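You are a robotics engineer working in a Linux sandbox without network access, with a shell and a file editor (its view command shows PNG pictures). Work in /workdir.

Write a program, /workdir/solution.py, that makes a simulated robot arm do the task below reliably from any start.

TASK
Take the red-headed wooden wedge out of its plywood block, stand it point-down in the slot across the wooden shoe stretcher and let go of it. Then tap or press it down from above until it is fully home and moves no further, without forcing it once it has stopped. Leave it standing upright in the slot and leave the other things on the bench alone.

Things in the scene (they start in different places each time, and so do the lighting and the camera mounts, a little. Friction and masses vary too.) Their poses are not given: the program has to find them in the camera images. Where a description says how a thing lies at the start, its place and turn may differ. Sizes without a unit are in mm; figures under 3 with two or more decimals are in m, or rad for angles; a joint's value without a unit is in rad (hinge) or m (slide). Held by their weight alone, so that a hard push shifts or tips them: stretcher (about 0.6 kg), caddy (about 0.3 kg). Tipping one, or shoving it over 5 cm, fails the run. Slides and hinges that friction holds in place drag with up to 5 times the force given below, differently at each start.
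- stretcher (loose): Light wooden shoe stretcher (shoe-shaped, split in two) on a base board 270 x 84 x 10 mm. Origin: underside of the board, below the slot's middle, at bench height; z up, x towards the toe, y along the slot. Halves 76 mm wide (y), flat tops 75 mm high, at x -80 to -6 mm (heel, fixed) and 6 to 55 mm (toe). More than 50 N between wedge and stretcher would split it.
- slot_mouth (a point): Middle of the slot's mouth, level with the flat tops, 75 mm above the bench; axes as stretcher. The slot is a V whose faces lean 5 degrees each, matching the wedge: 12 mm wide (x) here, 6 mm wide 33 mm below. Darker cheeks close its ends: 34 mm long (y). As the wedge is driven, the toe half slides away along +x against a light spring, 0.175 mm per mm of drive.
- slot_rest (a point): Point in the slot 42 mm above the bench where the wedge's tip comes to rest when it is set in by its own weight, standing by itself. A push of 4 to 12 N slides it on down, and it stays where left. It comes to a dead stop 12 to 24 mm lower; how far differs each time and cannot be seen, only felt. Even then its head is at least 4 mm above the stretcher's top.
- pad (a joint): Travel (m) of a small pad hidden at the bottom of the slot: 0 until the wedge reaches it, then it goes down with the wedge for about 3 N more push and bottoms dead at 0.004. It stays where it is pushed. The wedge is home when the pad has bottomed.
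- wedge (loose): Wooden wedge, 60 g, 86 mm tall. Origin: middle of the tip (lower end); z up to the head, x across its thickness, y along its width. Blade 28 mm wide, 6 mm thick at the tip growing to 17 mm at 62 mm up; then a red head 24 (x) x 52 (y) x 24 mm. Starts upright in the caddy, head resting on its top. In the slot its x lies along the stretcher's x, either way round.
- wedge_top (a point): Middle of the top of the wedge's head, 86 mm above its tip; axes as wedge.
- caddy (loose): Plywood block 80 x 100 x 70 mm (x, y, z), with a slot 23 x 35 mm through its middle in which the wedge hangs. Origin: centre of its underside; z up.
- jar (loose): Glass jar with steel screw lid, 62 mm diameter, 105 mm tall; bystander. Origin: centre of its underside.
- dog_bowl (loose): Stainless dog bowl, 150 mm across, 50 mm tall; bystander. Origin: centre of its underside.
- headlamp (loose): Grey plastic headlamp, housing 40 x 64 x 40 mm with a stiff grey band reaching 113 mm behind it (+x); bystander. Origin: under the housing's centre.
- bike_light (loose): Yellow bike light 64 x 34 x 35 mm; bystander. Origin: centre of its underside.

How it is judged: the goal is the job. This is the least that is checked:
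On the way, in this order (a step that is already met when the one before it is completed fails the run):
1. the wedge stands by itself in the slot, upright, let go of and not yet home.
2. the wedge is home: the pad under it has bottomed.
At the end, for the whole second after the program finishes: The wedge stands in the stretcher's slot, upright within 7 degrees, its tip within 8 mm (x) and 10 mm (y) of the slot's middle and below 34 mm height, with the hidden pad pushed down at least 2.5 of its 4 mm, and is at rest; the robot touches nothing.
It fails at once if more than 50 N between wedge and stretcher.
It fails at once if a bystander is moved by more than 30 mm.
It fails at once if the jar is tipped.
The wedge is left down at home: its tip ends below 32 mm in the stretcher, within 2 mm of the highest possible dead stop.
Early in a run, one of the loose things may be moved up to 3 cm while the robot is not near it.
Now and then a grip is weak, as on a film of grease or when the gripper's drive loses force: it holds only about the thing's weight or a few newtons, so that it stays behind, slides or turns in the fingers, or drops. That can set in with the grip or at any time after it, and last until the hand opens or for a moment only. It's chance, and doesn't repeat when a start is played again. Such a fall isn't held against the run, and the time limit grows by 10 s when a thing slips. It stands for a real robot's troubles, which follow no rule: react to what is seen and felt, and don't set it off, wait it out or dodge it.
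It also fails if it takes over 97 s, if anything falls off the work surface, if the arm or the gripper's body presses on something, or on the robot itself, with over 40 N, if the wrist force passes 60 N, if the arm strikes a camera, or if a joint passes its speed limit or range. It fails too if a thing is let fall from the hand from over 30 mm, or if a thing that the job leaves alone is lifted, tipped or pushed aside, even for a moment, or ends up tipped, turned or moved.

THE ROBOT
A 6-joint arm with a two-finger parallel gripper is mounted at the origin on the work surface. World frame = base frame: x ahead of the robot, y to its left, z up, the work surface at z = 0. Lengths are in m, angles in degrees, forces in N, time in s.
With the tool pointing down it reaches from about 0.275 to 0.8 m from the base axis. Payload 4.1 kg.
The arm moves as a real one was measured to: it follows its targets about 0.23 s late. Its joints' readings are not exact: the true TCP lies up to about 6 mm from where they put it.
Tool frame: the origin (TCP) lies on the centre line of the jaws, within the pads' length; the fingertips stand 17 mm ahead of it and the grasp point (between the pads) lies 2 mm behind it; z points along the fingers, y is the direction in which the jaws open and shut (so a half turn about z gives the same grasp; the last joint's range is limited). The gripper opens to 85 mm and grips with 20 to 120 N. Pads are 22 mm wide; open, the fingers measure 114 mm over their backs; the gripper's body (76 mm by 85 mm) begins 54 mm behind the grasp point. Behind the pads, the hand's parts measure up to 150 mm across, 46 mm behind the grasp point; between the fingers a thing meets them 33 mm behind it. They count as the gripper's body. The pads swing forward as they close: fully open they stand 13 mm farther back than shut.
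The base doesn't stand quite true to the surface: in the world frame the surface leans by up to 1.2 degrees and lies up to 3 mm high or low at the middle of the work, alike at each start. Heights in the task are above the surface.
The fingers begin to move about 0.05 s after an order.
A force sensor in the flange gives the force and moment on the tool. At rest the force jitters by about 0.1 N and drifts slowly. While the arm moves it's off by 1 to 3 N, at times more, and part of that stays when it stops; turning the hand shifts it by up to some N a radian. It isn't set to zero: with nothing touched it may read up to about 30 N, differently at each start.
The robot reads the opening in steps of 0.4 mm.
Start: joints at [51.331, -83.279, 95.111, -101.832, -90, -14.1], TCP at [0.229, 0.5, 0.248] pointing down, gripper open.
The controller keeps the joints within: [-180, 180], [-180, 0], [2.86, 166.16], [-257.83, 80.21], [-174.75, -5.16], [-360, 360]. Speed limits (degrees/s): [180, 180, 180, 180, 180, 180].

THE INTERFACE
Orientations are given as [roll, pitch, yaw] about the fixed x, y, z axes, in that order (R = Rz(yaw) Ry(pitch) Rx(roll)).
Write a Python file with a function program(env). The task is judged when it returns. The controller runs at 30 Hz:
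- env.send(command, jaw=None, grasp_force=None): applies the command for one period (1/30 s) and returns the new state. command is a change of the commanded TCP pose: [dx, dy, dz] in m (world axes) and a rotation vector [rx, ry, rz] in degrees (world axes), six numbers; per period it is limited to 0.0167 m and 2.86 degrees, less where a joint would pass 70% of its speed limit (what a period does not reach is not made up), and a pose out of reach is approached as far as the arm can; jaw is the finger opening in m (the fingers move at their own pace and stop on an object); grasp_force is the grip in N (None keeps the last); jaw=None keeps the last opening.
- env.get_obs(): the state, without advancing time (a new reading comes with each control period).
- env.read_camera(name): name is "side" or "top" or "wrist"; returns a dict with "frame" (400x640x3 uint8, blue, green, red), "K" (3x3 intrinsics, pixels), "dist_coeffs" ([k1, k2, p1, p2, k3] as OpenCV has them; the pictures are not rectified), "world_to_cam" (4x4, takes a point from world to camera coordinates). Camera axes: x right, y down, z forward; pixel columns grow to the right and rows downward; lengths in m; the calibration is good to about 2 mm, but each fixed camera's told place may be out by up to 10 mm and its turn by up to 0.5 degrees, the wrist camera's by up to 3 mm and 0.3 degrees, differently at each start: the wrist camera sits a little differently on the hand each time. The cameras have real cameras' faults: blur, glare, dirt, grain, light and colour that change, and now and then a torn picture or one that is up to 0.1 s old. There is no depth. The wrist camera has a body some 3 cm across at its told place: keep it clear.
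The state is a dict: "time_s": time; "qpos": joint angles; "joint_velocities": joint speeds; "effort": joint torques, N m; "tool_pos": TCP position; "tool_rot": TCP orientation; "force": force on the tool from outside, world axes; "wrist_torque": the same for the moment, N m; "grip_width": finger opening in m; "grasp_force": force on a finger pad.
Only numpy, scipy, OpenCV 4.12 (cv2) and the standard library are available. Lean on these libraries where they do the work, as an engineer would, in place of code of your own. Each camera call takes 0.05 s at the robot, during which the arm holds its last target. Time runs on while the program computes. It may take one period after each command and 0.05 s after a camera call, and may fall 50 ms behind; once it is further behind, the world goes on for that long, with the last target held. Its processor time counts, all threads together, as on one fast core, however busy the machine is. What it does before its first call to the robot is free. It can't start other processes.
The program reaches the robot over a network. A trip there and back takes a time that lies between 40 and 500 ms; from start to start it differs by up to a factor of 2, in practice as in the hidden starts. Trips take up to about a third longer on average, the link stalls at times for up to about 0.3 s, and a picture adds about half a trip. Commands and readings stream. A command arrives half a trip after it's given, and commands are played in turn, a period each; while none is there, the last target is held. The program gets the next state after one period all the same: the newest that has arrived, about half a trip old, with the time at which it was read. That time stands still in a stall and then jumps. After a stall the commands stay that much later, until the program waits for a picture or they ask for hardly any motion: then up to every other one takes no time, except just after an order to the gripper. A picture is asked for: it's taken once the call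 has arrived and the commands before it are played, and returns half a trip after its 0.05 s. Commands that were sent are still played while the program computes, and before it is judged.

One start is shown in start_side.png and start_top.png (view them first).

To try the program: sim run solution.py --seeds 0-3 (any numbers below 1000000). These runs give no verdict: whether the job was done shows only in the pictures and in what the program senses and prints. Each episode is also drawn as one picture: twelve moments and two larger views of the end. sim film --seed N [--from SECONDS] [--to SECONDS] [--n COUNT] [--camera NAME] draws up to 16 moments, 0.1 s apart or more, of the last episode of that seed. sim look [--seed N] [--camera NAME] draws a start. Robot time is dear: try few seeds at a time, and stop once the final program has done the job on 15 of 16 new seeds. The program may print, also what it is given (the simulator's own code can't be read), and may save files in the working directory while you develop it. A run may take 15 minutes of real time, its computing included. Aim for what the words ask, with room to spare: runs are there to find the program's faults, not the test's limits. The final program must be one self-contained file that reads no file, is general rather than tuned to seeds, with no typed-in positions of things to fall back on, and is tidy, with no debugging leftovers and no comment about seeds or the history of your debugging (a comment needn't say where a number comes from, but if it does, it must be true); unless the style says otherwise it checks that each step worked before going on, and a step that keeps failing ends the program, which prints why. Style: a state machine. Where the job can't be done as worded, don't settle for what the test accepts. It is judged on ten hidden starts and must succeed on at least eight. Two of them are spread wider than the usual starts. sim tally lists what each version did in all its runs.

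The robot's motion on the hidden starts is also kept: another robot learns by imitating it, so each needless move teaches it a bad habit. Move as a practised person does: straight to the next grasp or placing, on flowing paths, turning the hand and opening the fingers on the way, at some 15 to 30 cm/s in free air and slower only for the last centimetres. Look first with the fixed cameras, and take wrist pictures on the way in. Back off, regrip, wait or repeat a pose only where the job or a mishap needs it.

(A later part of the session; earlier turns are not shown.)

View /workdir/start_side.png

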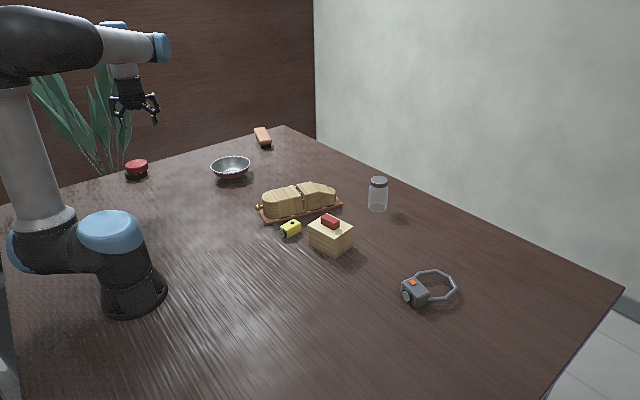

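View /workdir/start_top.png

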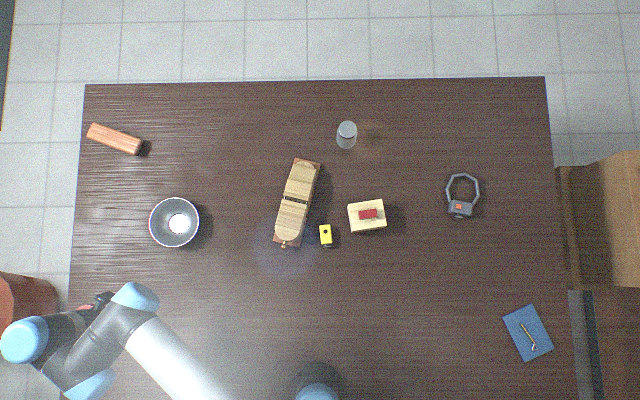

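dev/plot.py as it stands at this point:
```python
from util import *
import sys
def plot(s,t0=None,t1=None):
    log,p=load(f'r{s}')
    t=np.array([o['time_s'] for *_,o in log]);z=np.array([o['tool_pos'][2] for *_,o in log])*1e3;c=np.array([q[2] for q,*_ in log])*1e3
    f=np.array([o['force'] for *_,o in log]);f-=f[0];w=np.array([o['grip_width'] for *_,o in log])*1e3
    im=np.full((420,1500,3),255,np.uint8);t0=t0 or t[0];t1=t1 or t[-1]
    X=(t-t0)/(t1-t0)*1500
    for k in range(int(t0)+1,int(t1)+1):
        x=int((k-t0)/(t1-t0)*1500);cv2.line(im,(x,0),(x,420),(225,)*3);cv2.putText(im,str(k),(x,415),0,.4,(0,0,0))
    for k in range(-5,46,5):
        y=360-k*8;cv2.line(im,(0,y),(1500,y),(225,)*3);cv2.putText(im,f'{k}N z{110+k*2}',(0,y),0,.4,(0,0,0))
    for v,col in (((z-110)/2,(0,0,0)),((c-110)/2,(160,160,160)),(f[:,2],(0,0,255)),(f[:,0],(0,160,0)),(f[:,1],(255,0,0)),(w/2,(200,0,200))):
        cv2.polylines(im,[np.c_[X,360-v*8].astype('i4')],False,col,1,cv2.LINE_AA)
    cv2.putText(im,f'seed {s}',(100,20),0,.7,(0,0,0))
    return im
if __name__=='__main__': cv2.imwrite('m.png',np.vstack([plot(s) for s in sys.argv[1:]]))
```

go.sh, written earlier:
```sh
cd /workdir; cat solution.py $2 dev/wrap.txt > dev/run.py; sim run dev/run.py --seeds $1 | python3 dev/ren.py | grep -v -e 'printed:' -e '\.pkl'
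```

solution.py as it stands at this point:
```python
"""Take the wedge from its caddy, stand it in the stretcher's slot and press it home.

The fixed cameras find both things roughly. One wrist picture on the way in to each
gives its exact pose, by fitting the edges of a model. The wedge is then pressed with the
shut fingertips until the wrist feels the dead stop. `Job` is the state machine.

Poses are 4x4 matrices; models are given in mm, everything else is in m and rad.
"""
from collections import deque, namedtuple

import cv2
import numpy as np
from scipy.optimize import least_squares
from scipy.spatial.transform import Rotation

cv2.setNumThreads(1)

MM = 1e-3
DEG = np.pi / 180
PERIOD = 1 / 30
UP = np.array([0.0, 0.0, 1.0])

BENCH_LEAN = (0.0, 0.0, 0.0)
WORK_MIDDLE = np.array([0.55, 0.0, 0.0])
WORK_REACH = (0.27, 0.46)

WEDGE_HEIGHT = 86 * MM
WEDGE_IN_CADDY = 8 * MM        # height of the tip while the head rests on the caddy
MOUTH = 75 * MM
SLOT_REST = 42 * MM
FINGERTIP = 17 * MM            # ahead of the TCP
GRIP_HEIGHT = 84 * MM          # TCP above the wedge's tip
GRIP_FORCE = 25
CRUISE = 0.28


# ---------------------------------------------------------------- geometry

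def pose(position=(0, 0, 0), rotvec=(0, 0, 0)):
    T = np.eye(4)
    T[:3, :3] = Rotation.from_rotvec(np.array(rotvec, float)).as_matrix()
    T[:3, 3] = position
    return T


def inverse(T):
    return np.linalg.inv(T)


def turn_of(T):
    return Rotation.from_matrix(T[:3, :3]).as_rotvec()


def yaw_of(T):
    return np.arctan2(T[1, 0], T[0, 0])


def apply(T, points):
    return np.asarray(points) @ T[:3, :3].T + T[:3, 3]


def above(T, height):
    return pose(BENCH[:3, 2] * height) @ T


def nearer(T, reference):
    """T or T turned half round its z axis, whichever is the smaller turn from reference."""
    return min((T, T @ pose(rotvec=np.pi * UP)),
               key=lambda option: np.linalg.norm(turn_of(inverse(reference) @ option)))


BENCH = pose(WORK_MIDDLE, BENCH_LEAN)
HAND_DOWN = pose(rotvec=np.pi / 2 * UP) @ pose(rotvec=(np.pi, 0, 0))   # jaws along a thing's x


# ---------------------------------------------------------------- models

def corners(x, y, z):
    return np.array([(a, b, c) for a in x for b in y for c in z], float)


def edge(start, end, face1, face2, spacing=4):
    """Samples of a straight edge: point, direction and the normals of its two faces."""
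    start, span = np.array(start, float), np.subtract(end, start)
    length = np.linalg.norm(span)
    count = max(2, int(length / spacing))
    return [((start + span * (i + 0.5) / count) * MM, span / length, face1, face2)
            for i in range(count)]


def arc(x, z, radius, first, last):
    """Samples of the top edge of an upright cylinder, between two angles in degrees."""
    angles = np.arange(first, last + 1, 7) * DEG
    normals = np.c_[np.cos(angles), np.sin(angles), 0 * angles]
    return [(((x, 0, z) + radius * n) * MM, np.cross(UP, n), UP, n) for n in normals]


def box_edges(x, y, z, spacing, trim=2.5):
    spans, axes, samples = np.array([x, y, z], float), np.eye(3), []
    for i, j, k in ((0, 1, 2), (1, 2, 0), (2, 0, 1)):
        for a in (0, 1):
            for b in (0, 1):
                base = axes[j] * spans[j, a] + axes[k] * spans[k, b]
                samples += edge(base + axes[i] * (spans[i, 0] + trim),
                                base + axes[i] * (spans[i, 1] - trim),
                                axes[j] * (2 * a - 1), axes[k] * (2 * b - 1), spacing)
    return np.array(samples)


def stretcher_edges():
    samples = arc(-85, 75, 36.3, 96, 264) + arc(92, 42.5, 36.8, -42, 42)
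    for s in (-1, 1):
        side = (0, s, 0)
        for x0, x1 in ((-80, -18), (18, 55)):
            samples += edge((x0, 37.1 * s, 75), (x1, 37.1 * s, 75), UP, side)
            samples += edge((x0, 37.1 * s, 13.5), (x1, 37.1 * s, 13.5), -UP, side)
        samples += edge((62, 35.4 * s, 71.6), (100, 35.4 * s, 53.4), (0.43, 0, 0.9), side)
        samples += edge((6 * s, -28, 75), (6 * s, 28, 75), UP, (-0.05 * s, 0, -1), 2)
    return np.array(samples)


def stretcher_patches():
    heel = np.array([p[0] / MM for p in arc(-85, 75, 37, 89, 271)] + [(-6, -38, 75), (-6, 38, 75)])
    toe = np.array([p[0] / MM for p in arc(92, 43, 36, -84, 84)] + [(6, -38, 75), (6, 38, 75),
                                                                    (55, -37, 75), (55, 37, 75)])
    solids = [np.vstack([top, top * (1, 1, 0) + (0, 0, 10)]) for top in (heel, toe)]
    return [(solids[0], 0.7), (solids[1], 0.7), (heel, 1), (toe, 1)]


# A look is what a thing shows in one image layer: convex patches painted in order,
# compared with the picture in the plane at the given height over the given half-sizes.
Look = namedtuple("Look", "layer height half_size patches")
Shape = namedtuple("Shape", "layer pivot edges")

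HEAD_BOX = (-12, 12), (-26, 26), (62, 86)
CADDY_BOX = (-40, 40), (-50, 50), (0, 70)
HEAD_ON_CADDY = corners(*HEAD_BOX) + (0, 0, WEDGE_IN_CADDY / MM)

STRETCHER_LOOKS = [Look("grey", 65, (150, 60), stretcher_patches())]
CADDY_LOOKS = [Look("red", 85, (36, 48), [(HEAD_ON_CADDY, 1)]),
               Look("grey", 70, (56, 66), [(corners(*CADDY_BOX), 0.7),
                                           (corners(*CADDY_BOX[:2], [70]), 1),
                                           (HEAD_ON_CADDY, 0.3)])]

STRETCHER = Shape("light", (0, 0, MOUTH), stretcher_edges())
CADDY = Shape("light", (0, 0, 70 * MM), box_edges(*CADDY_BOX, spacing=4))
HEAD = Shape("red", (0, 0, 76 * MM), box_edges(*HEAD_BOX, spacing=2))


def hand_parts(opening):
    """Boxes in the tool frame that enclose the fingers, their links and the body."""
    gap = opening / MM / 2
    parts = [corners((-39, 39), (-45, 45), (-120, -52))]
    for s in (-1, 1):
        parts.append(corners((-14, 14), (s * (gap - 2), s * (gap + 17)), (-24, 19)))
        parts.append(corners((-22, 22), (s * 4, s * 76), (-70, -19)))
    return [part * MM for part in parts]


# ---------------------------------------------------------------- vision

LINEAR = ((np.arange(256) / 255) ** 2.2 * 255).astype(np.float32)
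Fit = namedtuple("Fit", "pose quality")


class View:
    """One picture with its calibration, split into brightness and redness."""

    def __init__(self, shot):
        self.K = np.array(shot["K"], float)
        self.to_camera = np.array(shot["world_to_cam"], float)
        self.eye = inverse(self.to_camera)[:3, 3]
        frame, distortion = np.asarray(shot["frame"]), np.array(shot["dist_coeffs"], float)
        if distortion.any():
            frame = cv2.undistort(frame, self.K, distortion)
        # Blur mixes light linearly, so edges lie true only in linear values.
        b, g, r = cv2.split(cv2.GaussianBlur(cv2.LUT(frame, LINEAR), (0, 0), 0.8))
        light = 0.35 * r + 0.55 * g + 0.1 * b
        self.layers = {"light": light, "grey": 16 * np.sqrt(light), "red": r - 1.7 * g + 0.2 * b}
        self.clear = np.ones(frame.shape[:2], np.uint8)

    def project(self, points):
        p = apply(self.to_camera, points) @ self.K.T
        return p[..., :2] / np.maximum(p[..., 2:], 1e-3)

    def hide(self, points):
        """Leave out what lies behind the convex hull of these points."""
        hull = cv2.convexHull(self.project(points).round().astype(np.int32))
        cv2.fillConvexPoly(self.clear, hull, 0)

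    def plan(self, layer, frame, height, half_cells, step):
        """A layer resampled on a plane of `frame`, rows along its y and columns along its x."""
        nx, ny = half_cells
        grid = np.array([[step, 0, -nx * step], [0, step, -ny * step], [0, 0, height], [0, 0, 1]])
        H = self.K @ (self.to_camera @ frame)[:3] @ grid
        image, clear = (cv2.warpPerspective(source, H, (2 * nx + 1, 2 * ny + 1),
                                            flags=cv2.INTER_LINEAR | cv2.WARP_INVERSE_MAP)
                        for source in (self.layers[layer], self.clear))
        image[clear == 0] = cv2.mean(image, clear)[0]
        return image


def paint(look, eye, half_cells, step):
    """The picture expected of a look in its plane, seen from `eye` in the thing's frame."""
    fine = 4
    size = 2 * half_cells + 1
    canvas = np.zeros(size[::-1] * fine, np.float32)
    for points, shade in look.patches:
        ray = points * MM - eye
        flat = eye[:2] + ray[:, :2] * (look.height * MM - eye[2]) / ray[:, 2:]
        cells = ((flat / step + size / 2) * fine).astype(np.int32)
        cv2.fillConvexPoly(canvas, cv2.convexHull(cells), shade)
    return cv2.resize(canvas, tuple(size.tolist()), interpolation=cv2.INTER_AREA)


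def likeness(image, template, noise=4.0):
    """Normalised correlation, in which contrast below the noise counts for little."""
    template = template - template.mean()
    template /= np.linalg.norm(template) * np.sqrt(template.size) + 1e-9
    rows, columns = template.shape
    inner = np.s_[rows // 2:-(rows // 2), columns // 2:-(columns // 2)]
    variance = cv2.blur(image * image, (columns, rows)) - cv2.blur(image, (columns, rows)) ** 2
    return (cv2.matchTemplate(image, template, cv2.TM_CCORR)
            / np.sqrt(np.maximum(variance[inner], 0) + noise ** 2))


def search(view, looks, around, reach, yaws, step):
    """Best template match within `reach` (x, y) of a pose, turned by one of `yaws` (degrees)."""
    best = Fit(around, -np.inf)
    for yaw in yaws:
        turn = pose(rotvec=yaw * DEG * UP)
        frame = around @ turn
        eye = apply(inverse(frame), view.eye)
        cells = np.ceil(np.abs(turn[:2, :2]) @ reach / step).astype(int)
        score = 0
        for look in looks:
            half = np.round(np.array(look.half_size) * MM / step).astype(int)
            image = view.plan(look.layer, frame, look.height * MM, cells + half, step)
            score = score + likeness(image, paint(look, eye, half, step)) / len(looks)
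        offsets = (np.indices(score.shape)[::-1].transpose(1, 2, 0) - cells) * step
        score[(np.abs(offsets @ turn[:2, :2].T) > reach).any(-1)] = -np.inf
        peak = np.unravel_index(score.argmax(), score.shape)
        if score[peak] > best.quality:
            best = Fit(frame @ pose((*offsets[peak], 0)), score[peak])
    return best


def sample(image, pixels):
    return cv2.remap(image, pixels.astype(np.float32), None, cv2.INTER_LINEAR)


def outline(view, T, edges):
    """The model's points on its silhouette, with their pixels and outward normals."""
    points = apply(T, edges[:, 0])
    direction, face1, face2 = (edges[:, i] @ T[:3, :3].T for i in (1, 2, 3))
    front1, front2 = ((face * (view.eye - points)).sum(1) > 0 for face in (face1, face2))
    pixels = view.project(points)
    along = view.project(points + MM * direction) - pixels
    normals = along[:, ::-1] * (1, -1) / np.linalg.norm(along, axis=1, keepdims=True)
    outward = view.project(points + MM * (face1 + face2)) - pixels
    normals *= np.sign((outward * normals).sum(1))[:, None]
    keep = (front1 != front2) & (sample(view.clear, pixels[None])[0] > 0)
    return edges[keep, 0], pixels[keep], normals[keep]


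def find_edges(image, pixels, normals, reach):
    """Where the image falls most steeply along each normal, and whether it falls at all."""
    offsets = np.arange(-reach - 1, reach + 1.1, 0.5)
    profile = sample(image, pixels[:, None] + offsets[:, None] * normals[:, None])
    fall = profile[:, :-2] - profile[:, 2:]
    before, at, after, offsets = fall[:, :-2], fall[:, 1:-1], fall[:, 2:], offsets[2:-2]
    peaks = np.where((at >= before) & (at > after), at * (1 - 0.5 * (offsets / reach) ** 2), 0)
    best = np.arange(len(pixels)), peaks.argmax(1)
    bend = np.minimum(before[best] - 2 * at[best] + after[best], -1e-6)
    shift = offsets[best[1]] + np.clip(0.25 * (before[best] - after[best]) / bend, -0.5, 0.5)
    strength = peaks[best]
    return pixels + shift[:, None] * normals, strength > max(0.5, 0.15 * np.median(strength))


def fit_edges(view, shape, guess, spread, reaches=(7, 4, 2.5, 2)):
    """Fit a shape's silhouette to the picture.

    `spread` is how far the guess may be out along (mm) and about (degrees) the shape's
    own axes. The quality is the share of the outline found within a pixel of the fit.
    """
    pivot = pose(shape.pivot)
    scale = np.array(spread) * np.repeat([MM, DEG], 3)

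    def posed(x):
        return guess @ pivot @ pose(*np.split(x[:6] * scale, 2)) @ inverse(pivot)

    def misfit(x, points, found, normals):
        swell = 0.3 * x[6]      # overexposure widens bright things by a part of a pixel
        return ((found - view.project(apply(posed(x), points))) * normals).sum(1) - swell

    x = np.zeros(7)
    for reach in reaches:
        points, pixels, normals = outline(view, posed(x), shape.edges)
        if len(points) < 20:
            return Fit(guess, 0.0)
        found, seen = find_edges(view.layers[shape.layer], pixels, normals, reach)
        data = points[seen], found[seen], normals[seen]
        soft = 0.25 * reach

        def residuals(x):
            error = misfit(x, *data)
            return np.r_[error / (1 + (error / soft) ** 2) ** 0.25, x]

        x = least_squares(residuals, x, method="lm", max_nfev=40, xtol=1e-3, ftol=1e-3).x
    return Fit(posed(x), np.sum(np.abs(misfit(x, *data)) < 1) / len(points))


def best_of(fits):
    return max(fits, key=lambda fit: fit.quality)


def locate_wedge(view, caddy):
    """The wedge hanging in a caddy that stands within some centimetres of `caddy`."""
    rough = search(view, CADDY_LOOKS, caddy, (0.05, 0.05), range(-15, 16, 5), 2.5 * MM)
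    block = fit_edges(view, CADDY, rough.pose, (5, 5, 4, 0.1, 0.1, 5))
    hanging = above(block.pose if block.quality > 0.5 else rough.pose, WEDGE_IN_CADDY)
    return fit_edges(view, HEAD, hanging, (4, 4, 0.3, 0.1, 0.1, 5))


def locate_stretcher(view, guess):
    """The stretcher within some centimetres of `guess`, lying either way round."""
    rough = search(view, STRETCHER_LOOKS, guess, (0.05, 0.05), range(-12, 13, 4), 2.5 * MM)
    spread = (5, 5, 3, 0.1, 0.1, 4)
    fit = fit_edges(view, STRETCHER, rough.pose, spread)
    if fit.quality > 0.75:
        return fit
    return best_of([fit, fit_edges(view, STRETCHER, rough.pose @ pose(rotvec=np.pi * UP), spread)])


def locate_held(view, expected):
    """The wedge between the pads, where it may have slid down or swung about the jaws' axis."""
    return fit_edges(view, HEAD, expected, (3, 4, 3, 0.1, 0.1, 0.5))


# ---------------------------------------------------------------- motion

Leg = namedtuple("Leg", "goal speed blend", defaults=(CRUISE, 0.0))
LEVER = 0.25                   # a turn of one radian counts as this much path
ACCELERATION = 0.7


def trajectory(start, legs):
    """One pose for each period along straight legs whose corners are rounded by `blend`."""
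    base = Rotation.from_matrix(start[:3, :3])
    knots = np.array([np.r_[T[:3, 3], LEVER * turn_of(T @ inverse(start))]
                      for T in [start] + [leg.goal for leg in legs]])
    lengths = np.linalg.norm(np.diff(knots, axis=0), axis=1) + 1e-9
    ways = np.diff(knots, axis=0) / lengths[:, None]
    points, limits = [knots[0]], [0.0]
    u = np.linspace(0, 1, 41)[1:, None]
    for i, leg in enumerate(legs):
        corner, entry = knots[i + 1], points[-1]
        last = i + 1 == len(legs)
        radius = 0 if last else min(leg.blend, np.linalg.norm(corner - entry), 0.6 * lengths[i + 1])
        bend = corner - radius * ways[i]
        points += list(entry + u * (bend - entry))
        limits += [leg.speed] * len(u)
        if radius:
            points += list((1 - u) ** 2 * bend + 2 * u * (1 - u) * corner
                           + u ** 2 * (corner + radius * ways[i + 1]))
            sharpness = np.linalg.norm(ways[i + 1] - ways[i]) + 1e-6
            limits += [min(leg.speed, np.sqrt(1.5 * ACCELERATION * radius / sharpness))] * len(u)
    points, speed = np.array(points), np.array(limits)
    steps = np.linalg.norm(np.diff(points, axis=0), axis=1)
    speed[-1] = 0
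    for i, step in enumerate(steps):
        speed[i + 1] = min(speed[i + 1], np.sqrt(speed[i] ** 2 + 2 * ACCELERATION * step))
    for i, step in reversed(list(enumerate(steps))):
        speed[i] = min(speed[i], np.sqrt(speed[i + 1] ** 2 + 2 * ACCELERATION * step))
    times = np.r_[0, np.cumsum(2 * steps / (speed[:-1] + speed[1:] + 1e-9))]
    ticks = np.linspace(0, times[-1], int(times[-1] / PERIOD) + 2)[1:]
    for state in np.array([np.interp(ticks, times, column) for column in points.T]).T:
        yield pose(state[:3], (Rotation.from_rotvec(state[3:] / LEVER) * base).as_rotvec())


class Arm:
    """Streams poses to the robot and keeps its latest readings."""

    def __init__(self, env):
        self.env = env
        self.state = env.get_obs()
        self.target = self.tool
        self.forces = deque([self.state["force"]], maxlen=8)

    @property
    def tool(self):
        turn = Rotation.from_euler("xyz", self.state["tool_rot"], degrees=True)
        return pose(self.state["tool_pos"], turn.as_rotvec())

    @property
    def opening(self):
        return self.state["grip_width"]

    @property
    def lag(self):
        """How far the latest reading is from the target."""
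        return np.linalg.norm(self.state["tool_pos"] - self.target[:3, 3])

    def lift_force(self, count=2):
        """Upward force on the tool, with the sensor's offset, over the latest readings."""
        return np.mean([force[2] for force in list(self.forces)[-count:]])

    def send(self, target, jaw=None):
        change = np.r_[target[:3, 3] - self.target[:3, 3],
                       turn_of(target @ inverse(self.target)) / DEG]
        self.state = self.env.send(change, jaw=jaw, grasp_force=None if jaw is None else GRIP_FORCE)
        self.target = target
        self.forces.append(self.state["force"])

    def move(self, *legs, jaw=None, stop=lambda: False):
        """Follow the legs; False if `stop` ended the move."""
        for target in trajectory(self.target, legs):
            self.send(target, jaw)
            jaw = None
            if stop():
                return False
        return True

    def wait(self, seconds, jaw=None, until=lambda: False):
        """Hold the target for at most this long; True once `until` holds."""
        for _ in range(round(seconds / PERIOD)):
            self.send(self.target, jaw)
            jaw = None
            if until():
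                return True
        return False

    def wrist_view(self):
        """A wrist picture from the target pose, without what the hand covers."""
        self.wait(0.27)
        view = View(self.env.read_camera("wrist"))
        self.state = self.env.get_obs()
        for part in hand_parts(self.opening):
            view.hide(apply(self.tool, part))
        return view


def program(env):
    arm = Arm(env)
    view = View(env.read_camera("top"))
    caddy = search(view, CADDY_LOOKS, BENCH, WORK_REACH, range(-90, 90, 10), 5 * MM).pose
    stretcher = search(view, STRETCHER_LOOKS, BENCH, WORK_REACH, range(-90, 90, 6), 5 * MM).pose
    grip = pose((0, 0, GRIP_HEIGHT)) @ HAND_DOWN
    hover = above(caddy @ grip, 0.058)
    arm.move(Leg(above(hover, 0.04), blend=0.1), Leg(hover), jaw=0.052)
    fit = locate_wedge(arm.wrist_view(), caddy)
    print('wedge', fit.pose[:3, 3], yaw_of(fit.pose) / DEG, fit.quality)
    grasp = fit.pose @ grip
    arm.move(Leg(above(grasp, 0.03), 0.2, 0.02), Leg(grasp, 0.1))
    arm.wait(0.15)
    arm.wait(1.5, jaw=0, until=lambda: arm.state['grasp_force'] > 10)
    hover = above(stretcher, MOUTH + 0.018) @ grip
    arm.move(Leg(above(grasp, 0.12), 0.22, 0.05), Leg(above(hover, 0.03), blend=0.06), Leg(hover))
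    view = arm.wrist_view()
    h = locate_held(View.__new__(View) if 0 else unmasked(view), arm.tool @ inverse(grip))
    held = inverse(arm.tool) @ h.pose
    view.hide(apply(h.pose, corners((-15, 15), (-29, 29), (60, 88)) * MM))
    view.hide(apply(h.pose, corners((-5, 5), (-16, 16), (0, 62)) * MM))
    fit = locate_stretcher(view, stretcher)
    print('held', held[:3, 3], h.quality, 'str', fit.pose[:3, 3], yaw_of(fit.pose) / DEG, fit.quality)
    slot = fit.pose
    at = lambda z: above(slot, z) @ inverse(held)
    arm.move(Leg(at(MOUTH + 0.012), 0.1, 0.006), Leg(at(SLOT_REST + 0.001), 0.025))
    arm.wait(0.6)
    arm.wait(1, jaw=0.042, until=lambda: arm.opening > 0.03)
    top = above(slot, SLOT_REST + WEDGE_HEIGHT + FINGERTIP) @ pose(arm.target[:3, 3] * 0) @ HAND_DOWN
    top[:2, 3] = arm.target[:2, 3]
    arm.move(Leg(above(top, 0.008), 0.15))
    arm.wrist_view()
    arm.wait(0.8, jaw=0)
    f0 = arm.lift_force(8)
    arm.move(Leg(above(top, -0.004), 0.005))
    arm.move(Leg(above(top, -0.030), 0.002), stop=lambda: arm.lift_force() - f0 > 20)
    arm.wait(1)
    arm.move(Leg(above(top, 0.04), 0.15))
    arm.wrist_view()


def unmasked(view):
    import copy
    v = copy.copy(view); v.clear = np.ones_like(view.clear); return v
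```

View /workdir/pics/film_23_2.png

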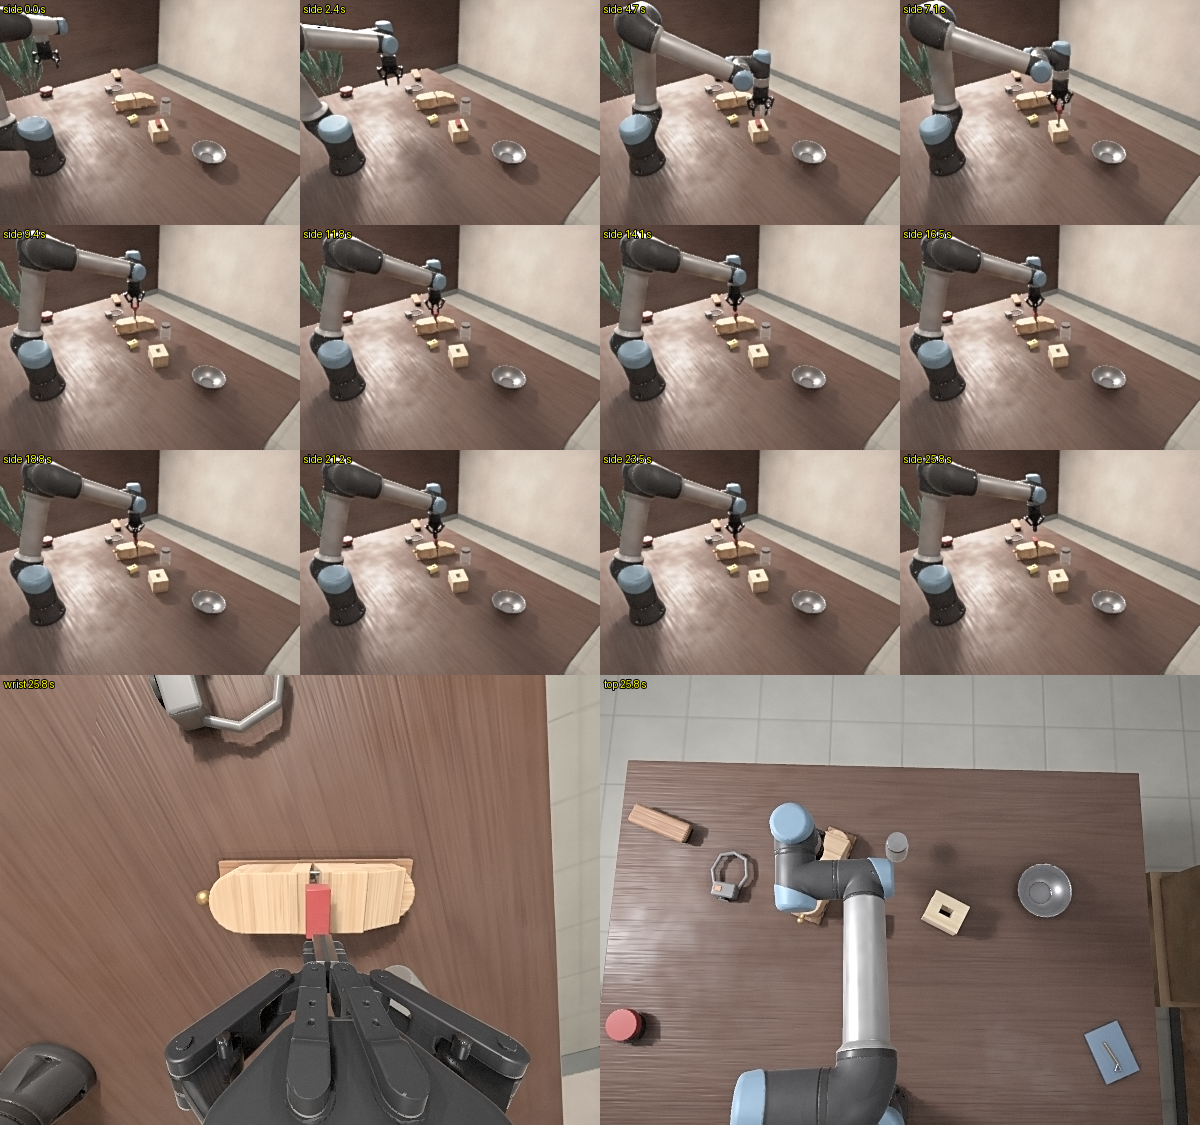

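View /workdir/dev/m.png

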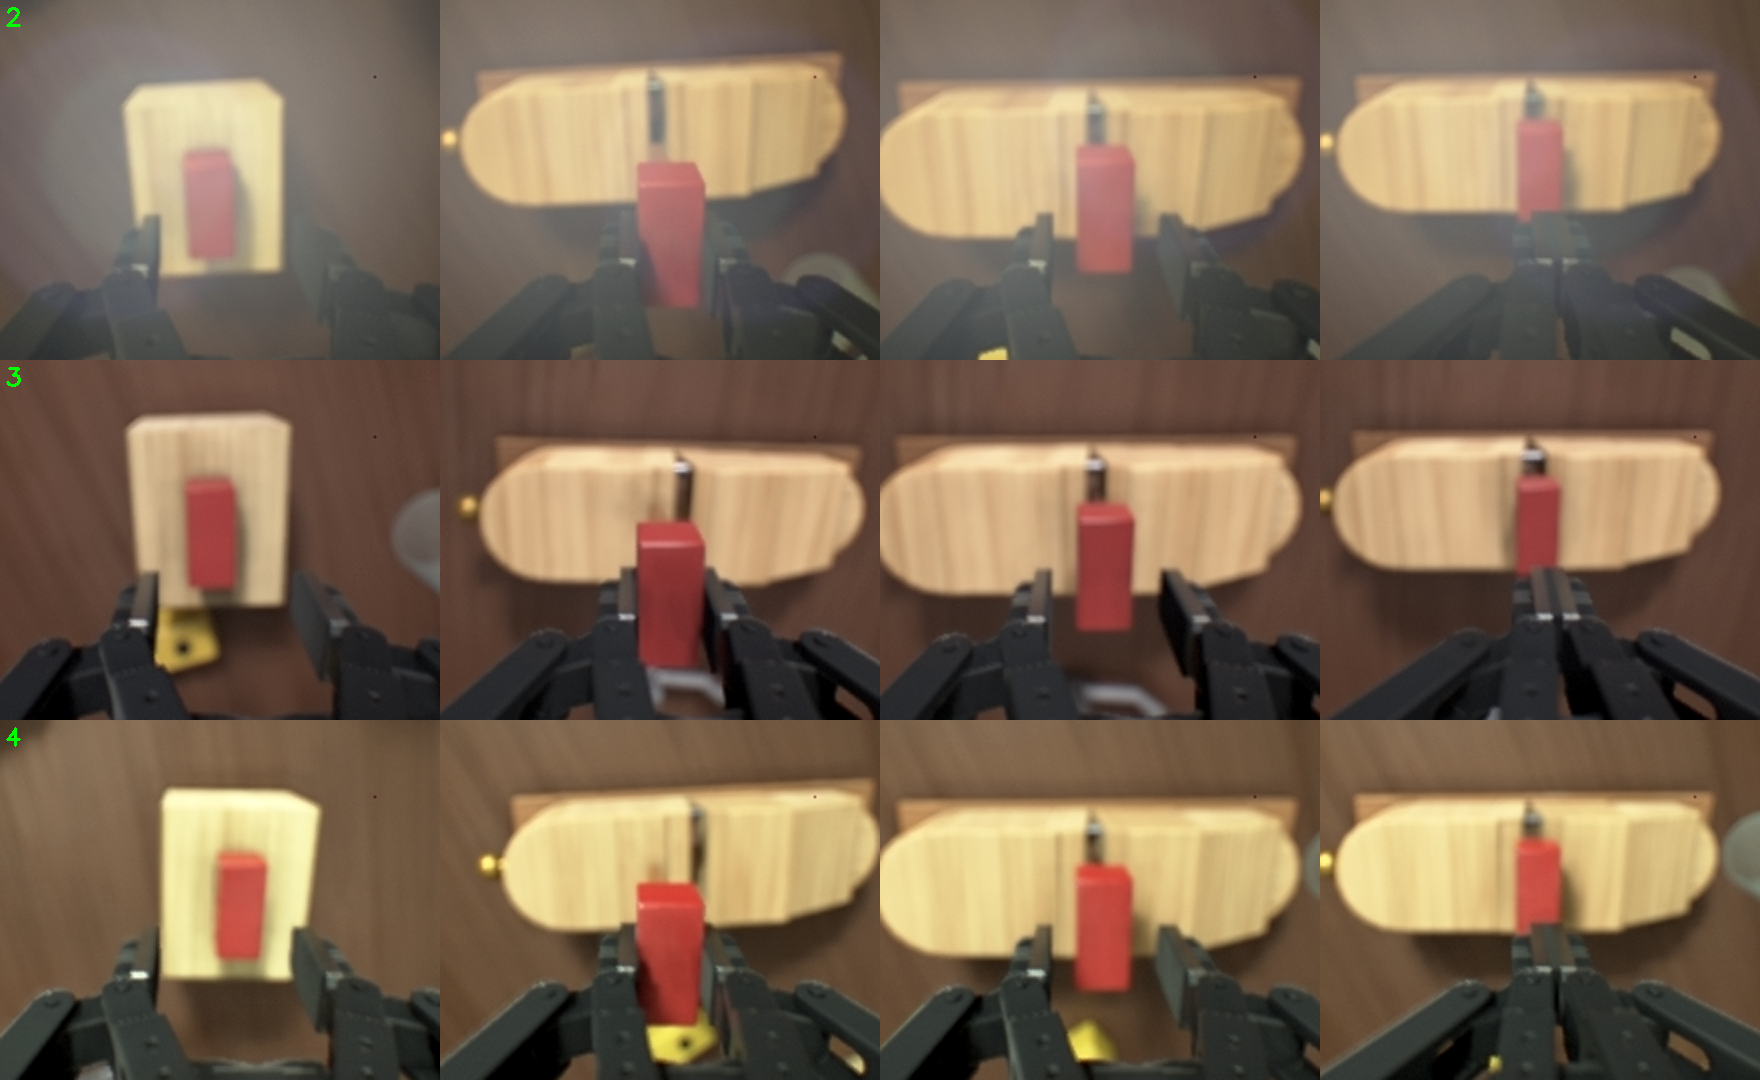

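```bash
cd /workdir; python3 - <<'E'
s=open('solution.py').read()
s=s[:s.index('def program(env):')]
s=s.replace("GRIP_FORCE = 25","GRIP_FORCE = 20").replace("BENCH_LEAN = (0.0, 0.0, 0.0)","BENCH_LEAN = (-0.008, 0.0, 0.0)")
s=s.replace('''    keep = (front1 != front2) & (sample(view.clear, pixels[None])[0] > 0)''','''    keep = (front1 != front2) & (sample(view.clear, pixels[None])[0] > 0)''')
a=s.index('    def wrist_view(self):')
s=s[:a]+'''    def picture(self, camera):
        if camera == "wrist":
            self.wait(0.27)     # the arm is still catching up with its target
        view = View(self.env.read_camera(camera))
        self.state = self.env.get_obs()
        return view

    def hide_hand(self, view):
        for part in hand_parts(self.opening):
            view.hide(apply(self.tool, part))
        return view


# ---------------------------------------------------------------- the job

GRIP = pose((0, 0, GRIP_HEIGHT)) @ HAND_DOWN                 # tool in the wedge's frame
TOUCH = pose((0, 0, WEDGE_HEIGHT + FINGERTIP)) @ HAND_DOWN   # shut fingertips on its top
TRANSIT_HEIGHT = 0.215         # a carried wedge clears the jar
MAX_SETBACKS = 4
PAD_DRAG = 19                  # N; more than the pad adds to the push at its stickiest


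class GiveUp(Exception):
    pass


def height_in(frame, T):
    return (inverse(frame) @ T)[2, 3]


def at_height(T, height):
    return above(T, height - height_in(BENCH, T))


def arm_stiffness(T):
    """N per m with which the arm resists an upward push at this pose."""
    return 10e3 * (0.62 / np.hypot(*T[:2, 3])) ** 1.5


class Job:
    """Each state is a method that does one step, checks it and returns the next state."""

    def __init__(self, env):
        self.arm = Arm(env)
        self.caddy = self.stretcher = self.wedge = None
        self.held = None        # the wedge in the tool frame
        self.setbacks = Counter()

    def run(self):
        state = self.look
        try:
            while state:
                state = state()
        except GiveUp as reason:
            print(f"Giving up: {reason}.")

    def setback(self, reason, next_state):
        self.setbacks[reason] += 1
        if self.setbacks[reason] > MAX_SETBACKS:
            raise GiveUp(reason)
        print(f"{self.arm.state['time_s']:.1f} s: {reason}")
        return next_state

    def hand_empty(self):
        return self.arm.opening < 19 * MM

    def look(self):
        view = self.arm.picture("top")
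        caddy = search(view, CADDY_LOOKS, BENCH, WORK_REACH, range(-90, 90, 10), 5 * MM)
        stretcher = search(view, STRETCHER_LOOKS, BENCH, WORK_REACH, range(-90, 90, 6), 5 * MM)
        print('DBG look', caddy.quality, stretcher.quality)
        if min(caddy.quality, stretcher.quality) < 0.55:
            return self.setback("the top camera does not show the caddy and the stretcher", self.look)
        self.caddy, self.stretcher = caddy.pose, stretcher.pose
        return self.approach

    def approach(self):
        hover = above(self.caddy @ GRIP, 0.06)
        self.arm.move(Leg(above(hover, 0.04), blend=0.1), Leg(hover), jaw=0.052)
        fit = locate_wedge(self.arm.hide_hand(self.arm.picture("wrist")), self.caddy)
        print('DBG wedge', fit.pose[:3, 3], fit.quality)
        if fit.quality < 0.6:
            return self.setback("the wedge is not seen in the caddy", self.approach)
        self.wedge = fit.pose
        self.caddy = above(fit.pose, -WEDGE_IN_CADDY)
        return self.grasp

    def grasp(self):
        arm, grasp = self.arm, self.wedge @ GRIP
        arm.move(Leg(above(grasp, 0.03), 0.2, 0.02), Leg(above(grasp, 0.006), 0.15), Leg(grasp, 0.04))
        arm.wait(0.2)
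        arm.wait(1.5, jaw=0, until=lambda: arm.state["grasp_force"] > 0.5 or self.hand_empty())
        if self.hand_empty():
            return self.setback("the fingers closed on nothing", self.approach)
        self.held = inverse(GRIP)
        return self.carry

    def over_slot(self, tip_height):
        """The tool's pose that puts the held wedge's tip this high in the stretcher's frame."""
        return above(self.stretcher, tip_height) @ inverse(self.held)

    def carry(self):
        arm = self.arm
        hover = self.over_slot(MOUTH + 0.025)
        if not arm.move(Leg(at_height(arm.target, TRANSIT_HEIGHT), 0.22, 0.045),
                        Leg(at_height(hover, TRANSIT_HEIGHT), blend=0.06), Leg(hover),
                        stop=self.hand_empty):
            return self.setback("the wedge slipped out of the fingers", self.find_wedge)
        return self.aim

    def aim(self):
        arm = self.arm
        view = arm.picture("wrist")
        if self.hand_empty():
            return self.setback("the wedge slipped out of the fingers", self.find_wedge)
        wedge = locate_held(view, arm.tool @ self.held)
        for part in WEDGE_PARTS:
            view.hide(apply(wedge.pose, part))
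        stretcher = locate_stretcher(arm.hide_hand(view), self.stretcher)
        print('DBG held', (inverse(arm.tool) @ wedge.pose)[:3, 3], wedge.quality, 'str', stretcher.pose[:3, 3], stretcher.quality)
        if wedge.quality < 0.5 or stretcher.quality < 0.6:
            return self.setback("the wedge and the slot are not seen clearly", self.aim)
        self.held, self.stretcher = inverse(arm.tool) @ wedge.pose, stretcher.pose
        return self.insert

    def insert(self):
        arm = self.arm
        free = arm.lift_force(1)

        def trouble():
            return arm.lift_force() - free > 8 or self.hand_empty()

        if arm.move(Leg(self.over_slot(MOUTH + 0.012), 0.1, 0.006),
                    Leg(self.over_slot(SLOT_REST + MM), 0.03), stop=trouble):
            arm.wait(1, until=lambda: trouble() or arm.lag < 1.5 * MM)
        if self.hand_empty():
            return self.setback("the wedge slipped out of the fingers", self.find_wedge)
        if height_in(self.stretcher, arm.tool @ self.held) > SLOT_REST + 0.008:
            arm.move(Leg(self.over_slot(MOUTH + 0.025), 0.15))
            return self.setback("the wedge caught on the slot's mouth", self.aim)
        self.wedge = above(self.stretcher, SLOT_REST)
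        return self.release

    def release(self):
        arm = self.arm
        arm.wait(0.1, jaw=0.044)
        arm.move(Leg(above(arm.target, (self.wedge @ TOUCH)[2, 3] + 0.008 - arm.target[2, 3]), 0.15))
        fit = locate_standing(arm.hide_hand(arm.picture("wrist")), self.wedge)
        print('DBG stand', (inverse(self.stretcher) @ fit.pose)[:3, 3], fit.quality)
        if fit.quality < 0.6:
            return self.setback("the wedge does not stand in the slot", self.find_wedge)
        self.wedge = fit.pose
        return self.press

    def press(self):
        """Push until the force has risen by more than the pad can account for.

        The target is kept only just so far below the measured pose as gives that force,
        so that late readings cannot make the arm force the wedge.
        """
        arm = self.arm
        free = arm.lift_force(1)
        tip = height_in(self.stretcher, self.wedge)
        touch = above(self.wedge, -tip) @ TOUCH
        height = max(tip - MM, min(tip + 5 * MM, SLOT_REST - 3 * MM))
        arm.move(Leg(above(touch, height), 0.03), jaw=0)
        felt = []
        while height > 0.008:
            reached, push = height_in(touch, arm.tool) * -1, arm.lift_force() - free
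            felt.append((reached, push))
            sliding = [force for z, force in felt if 5 * MM < z - reached < 7 * MM]
            enough = PAD_DRAG + np.clip(np.median(sliding) if sliding else 0, 3, 12)
            if push > enough:
                break
            lead = (enough + 4) / arm_stiffness(touch)
            height -= np.clip(height - (reached - lead), 0.0007 * PERIOD, 0.008 * PERIOD)
            arm.send(above(touch, height))
        print('DBG press', reached, push, enough, 'r', np.hypot(*touch[:2, 3]))
        self.wedge = above(self.wedge, reached - tip)
        arm.move(Leg(above(touch, reached + 0.06), 0.2))
        return self.confirm

    def confirm(self):
        fit = locate_standing(self.arm.hide_hand(self.arm.picture("wrist")), self.wedge)
        print('DBG end', (inverse(self.stretcher) @ fit.pose)[:3, 3], fit.quality)
        print("The wedge is home.")

    def find_wedge(self):
        arm = self.arm
        arm.move(Leg(at_height(arm.target, 0.24)), jaw=0.085)
        arm.picture("wrist"), arm.picture("top"), arm.picture("side")
        return self.approach


def program(env):
    Job(env).run()
'''
s=s.replace("import deque,","import Counter, deque,")
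s=s.replace('''# ---------------------------------------------------------------- motion''','''def locate_standing(view, expected):
    """The wedge standing in the slot."""
    return fit_edges(view, HEAD, expected, (3, 3, 4, 0.5, 0.5, 1))


# ---------------------------------------------------------------- motion''')
s=s.replace('''STRETCHER_LOOKS =''','''WEDGE_PARTS = [corners((-15, 15), (-29, 29), (60, 88)) * MM, corners((-5, 5), (-16, 16), (0, 62)) * MM]

STRETCHER_LOOKS =''',1)
open('solution.py','w').write(s)
E
bash dev/go.sh 5-12; cd dev; python3 plot.py 5 6 7 8
```

View /workdir/dev/m.png

```text
seed 5: ran (20.82 s, 0.16 s of it while the program computed)
  peaks (forces smoothed over 0.04 s; joint_speed as a share of its limit): {'wrist_N': 24.67, 'joint_speed': 0.27}
    DBG look 0.79938114 0.8777092
    DBG wedge [0.5267872  0.28829114 0.00593171] 0.9848484848484849
    DBG held [-0.0010313   0.00276444  0.08667339] 0.5609756097560976 str [ 0.36909335 -0.14004077  0.00122652] 0.9696969696969697
    DBG stand [7.46037587e-05 3.92516651e-04 3.82143351e-02] 1.0
    DBG press 0.03299047904575898 22.41211896860379 22.0 r 0.39434040003525705
    DBG end [0.00064343 0.0005959  0.03072673] 1.0
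    The wedge is home.
seed 6: ran (23.17 s, 0.11 s of it while the program computed)
  peaks (forces smoothed over 0.04 s; joint_speed as a share of its limit): {'wrist_N': 24.87, 'joint_speed': 0.26}
    DBG look 0.89422786 0.8416188
    DBG wedge [ 0.54811888 -0.22790723  0.01300889] 1.0
    DBG held [-0.00072719  0.00169597  0.08504908] 0.8292682926829268 str [0.46115759 0.2634996  0.0016108 ] 0.9158878504672897
    DBG stand [-0.00017101 -0.00059788  0.04013212] 1.0
    DBG press 0.024822564683905993 23.037767440194983 22.776758121590092 r 0.5309095901765423
    DBG end [ 0.00119978 -0.00033904  0.02354976] 0.8813559322033898
    The wedge is home.
seed 7: ran (22.36 s, 0.11 s of it while the program computed)
  peaks (forces smoothed over 0.04 s; joint_speed as a share of its limit): {'wrist_N': 26.09, 'joint_speed': 0.26}
    DBG look 0.8834263 0.9081774
    DBG wedge [0.47684865 0.18879588 0.00846819] 1.0
    DBG held [ 0.00037594 -0.00074336  0.08250845] 0.7560975609756098 str [ 0.56946355 -0.25242096  0.00294188] 1.0
    DBG stand [ 0.00089281 -0.00105583  0.04010468] 1.0
    DBG press 0.025509330305192257 22.280244486693622 22.0 r 0.623506123954222
    DBG end [ 0.00185134 -0.00184166  0.02374354] 1.0
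    The wedge is home.
seed 8: ran (24.63 s, 0.19 s of it while the program computed)
  peaks (forces smoothed over 0.04 s; joint_speed as a share of its limit): {'wrist_N': 25.99, 'joint_speed': 0.27}
    DBG look 0.86250126 0.91266114
    DBG wedge [ 0.5583636  -0.14987126  0.01051298] 1.0
    DBG held [-1.14970014e-03  1.91117345e-05  8.34545339e-02] 0.8902439024390244 str [0.42974234 0.34212219 0.00106503] 1.0
    DBG stand [-0.00018087  0.00076862  0.04119707] 1.0
    DBG press 0.025148915486911047 22.699996512265685 22.656206683541072 r 0.5499693423709123
    DBG end [0.00122695 0.00068616 0.02423072] 1.0
    The wedge is home.
seed 9: ran (19.73 s, 0.19 s of it while the program computed)
  peaks (forces smoothed over 0.04 s; joint_speed as a share of its limit): {'wrist_N': 25.42, 'joint_speed': 0.34}
    DBG look 0.8311749 0.79539293
    DBG wedge [0.4673501  0.0835498  0.00940736] 0.9242424242424242
    DBG held [-0.00113099  0.00259014  0.08461391] 0.7926829268292683 str [ 0.48261359 -0.21478109  0.00410203] 0.968421052631579
    DBG stand [ 0.0006081  -0.00014686  0.03748962] 1.0
    DBG press 0.029430388356211742 22.541672789787253 22.0 r 0.5283623984057424
    DBG end [ 0.00162904 -0.00047492  0.02687236] 1.0
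    The wedge is home.
seed 10: ran (22.02 s, 0.12 s of it while the program computed)
  peaks (forces smoothed over 0.04 s; joint_speed as a share of its limit): {'wrist_N': 26.3, 'joint_speed': 0.3}
    DBG look 0.8344662 0.921095
    DBG wedge [ 0.44331695 -0.30919669  0.01262507] 0.9433962264150944
    DBG held [-0.00171711 -0.00168022  0.08513222] 0.7439024390243902 str [ 5.54920655e-01  1.82497573e-01 -3.01845892e-05] 0.9833333333333333
    DBG stand [-0.0004197   0.00104692  0.04066636] 1.0
    DBG press 0.02345626553440988 22.176547931093488 22.04241691041596 r 0.5846528190624397
    DBG end [3.57805276e-05 1.34429477e-03 2.26817976e-02] 0.9830508474576272
    The wedge is home.
seed 11: ran (21.86 s, 0.23 s of it while the program computed)
  peaks (forces smoothed over 0.04 s; joint_speed as a share of its limit): {'wrist_N': 24.82, 'joint_speed': 0.21}
    DBG look 0.8716129 0.67467654
    DBG wedge [ 0.58366663 -0.22776954  0.01136407] 1.0
    DBG held [-0.00159146  0.00208199  0.08584179] 0.8902439024390244 str [4.24977340e-01 1.75993013e-01 5.42760916e-05] 0.9854014598540146
    DBG stand [-6.16635012e-05  2.11439239e-04  4.00608008e-02] 1.0
    DBG press 0.030566540556336036 22.20678270693415 22.0 r 0.46026799111872524
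    DBG end [0.00109177 0.00065038 0.03020017] 1.0
    The wedge is home.
seed 12: ran (22.86 s, 0.1 s of it while the program computed)
  peaks (forces smoothed over 0.04 s; joint_speed as a share of its limit): {'wrist_N': 25.05, 'joint_speed': 0.19}
    DBG look 0.83561 0.9036698
    DBG wedge [0.58045614 0.10867894 0.00878512] 1.0
    DBG held [-0.00058862  0.00154816  0.08352037] 0.8170731707317073 str [ 0.41058394 -0.17895462  0.00443362] 0.898989898989899
    DBG stand [ 0.00012512 -0.00018954  0.03753061] 1.0
    DBG press 0.027554105356505904 22.07405643703442 22.0 r 0.4475183849175196
    DBG end [ 0.00110352 -0.00090928  0.02507916] 1.0
    The wedge is home.
seed 5 drawn, picture: /workdir/pics/film_31_5.png
seed 6 drawn, picture: /workdir/pics/film_31_6.png
seed 7 drawn, picture: /workdir/pics/film_31_7.png
seed 8 drawn, picture: /workdir/pics/film_31_8.png
seed 9 drawn, picture: /workdir/pics/film_31_9.png
seed 10 drawn, picture: /workdir/pics/film_31_10.png
seed 11 drawn, picture: /workdir/pics/film_31_11.png
seed 12 drawn, picture: /workdir/pics/film_31_12.png
8 run
```

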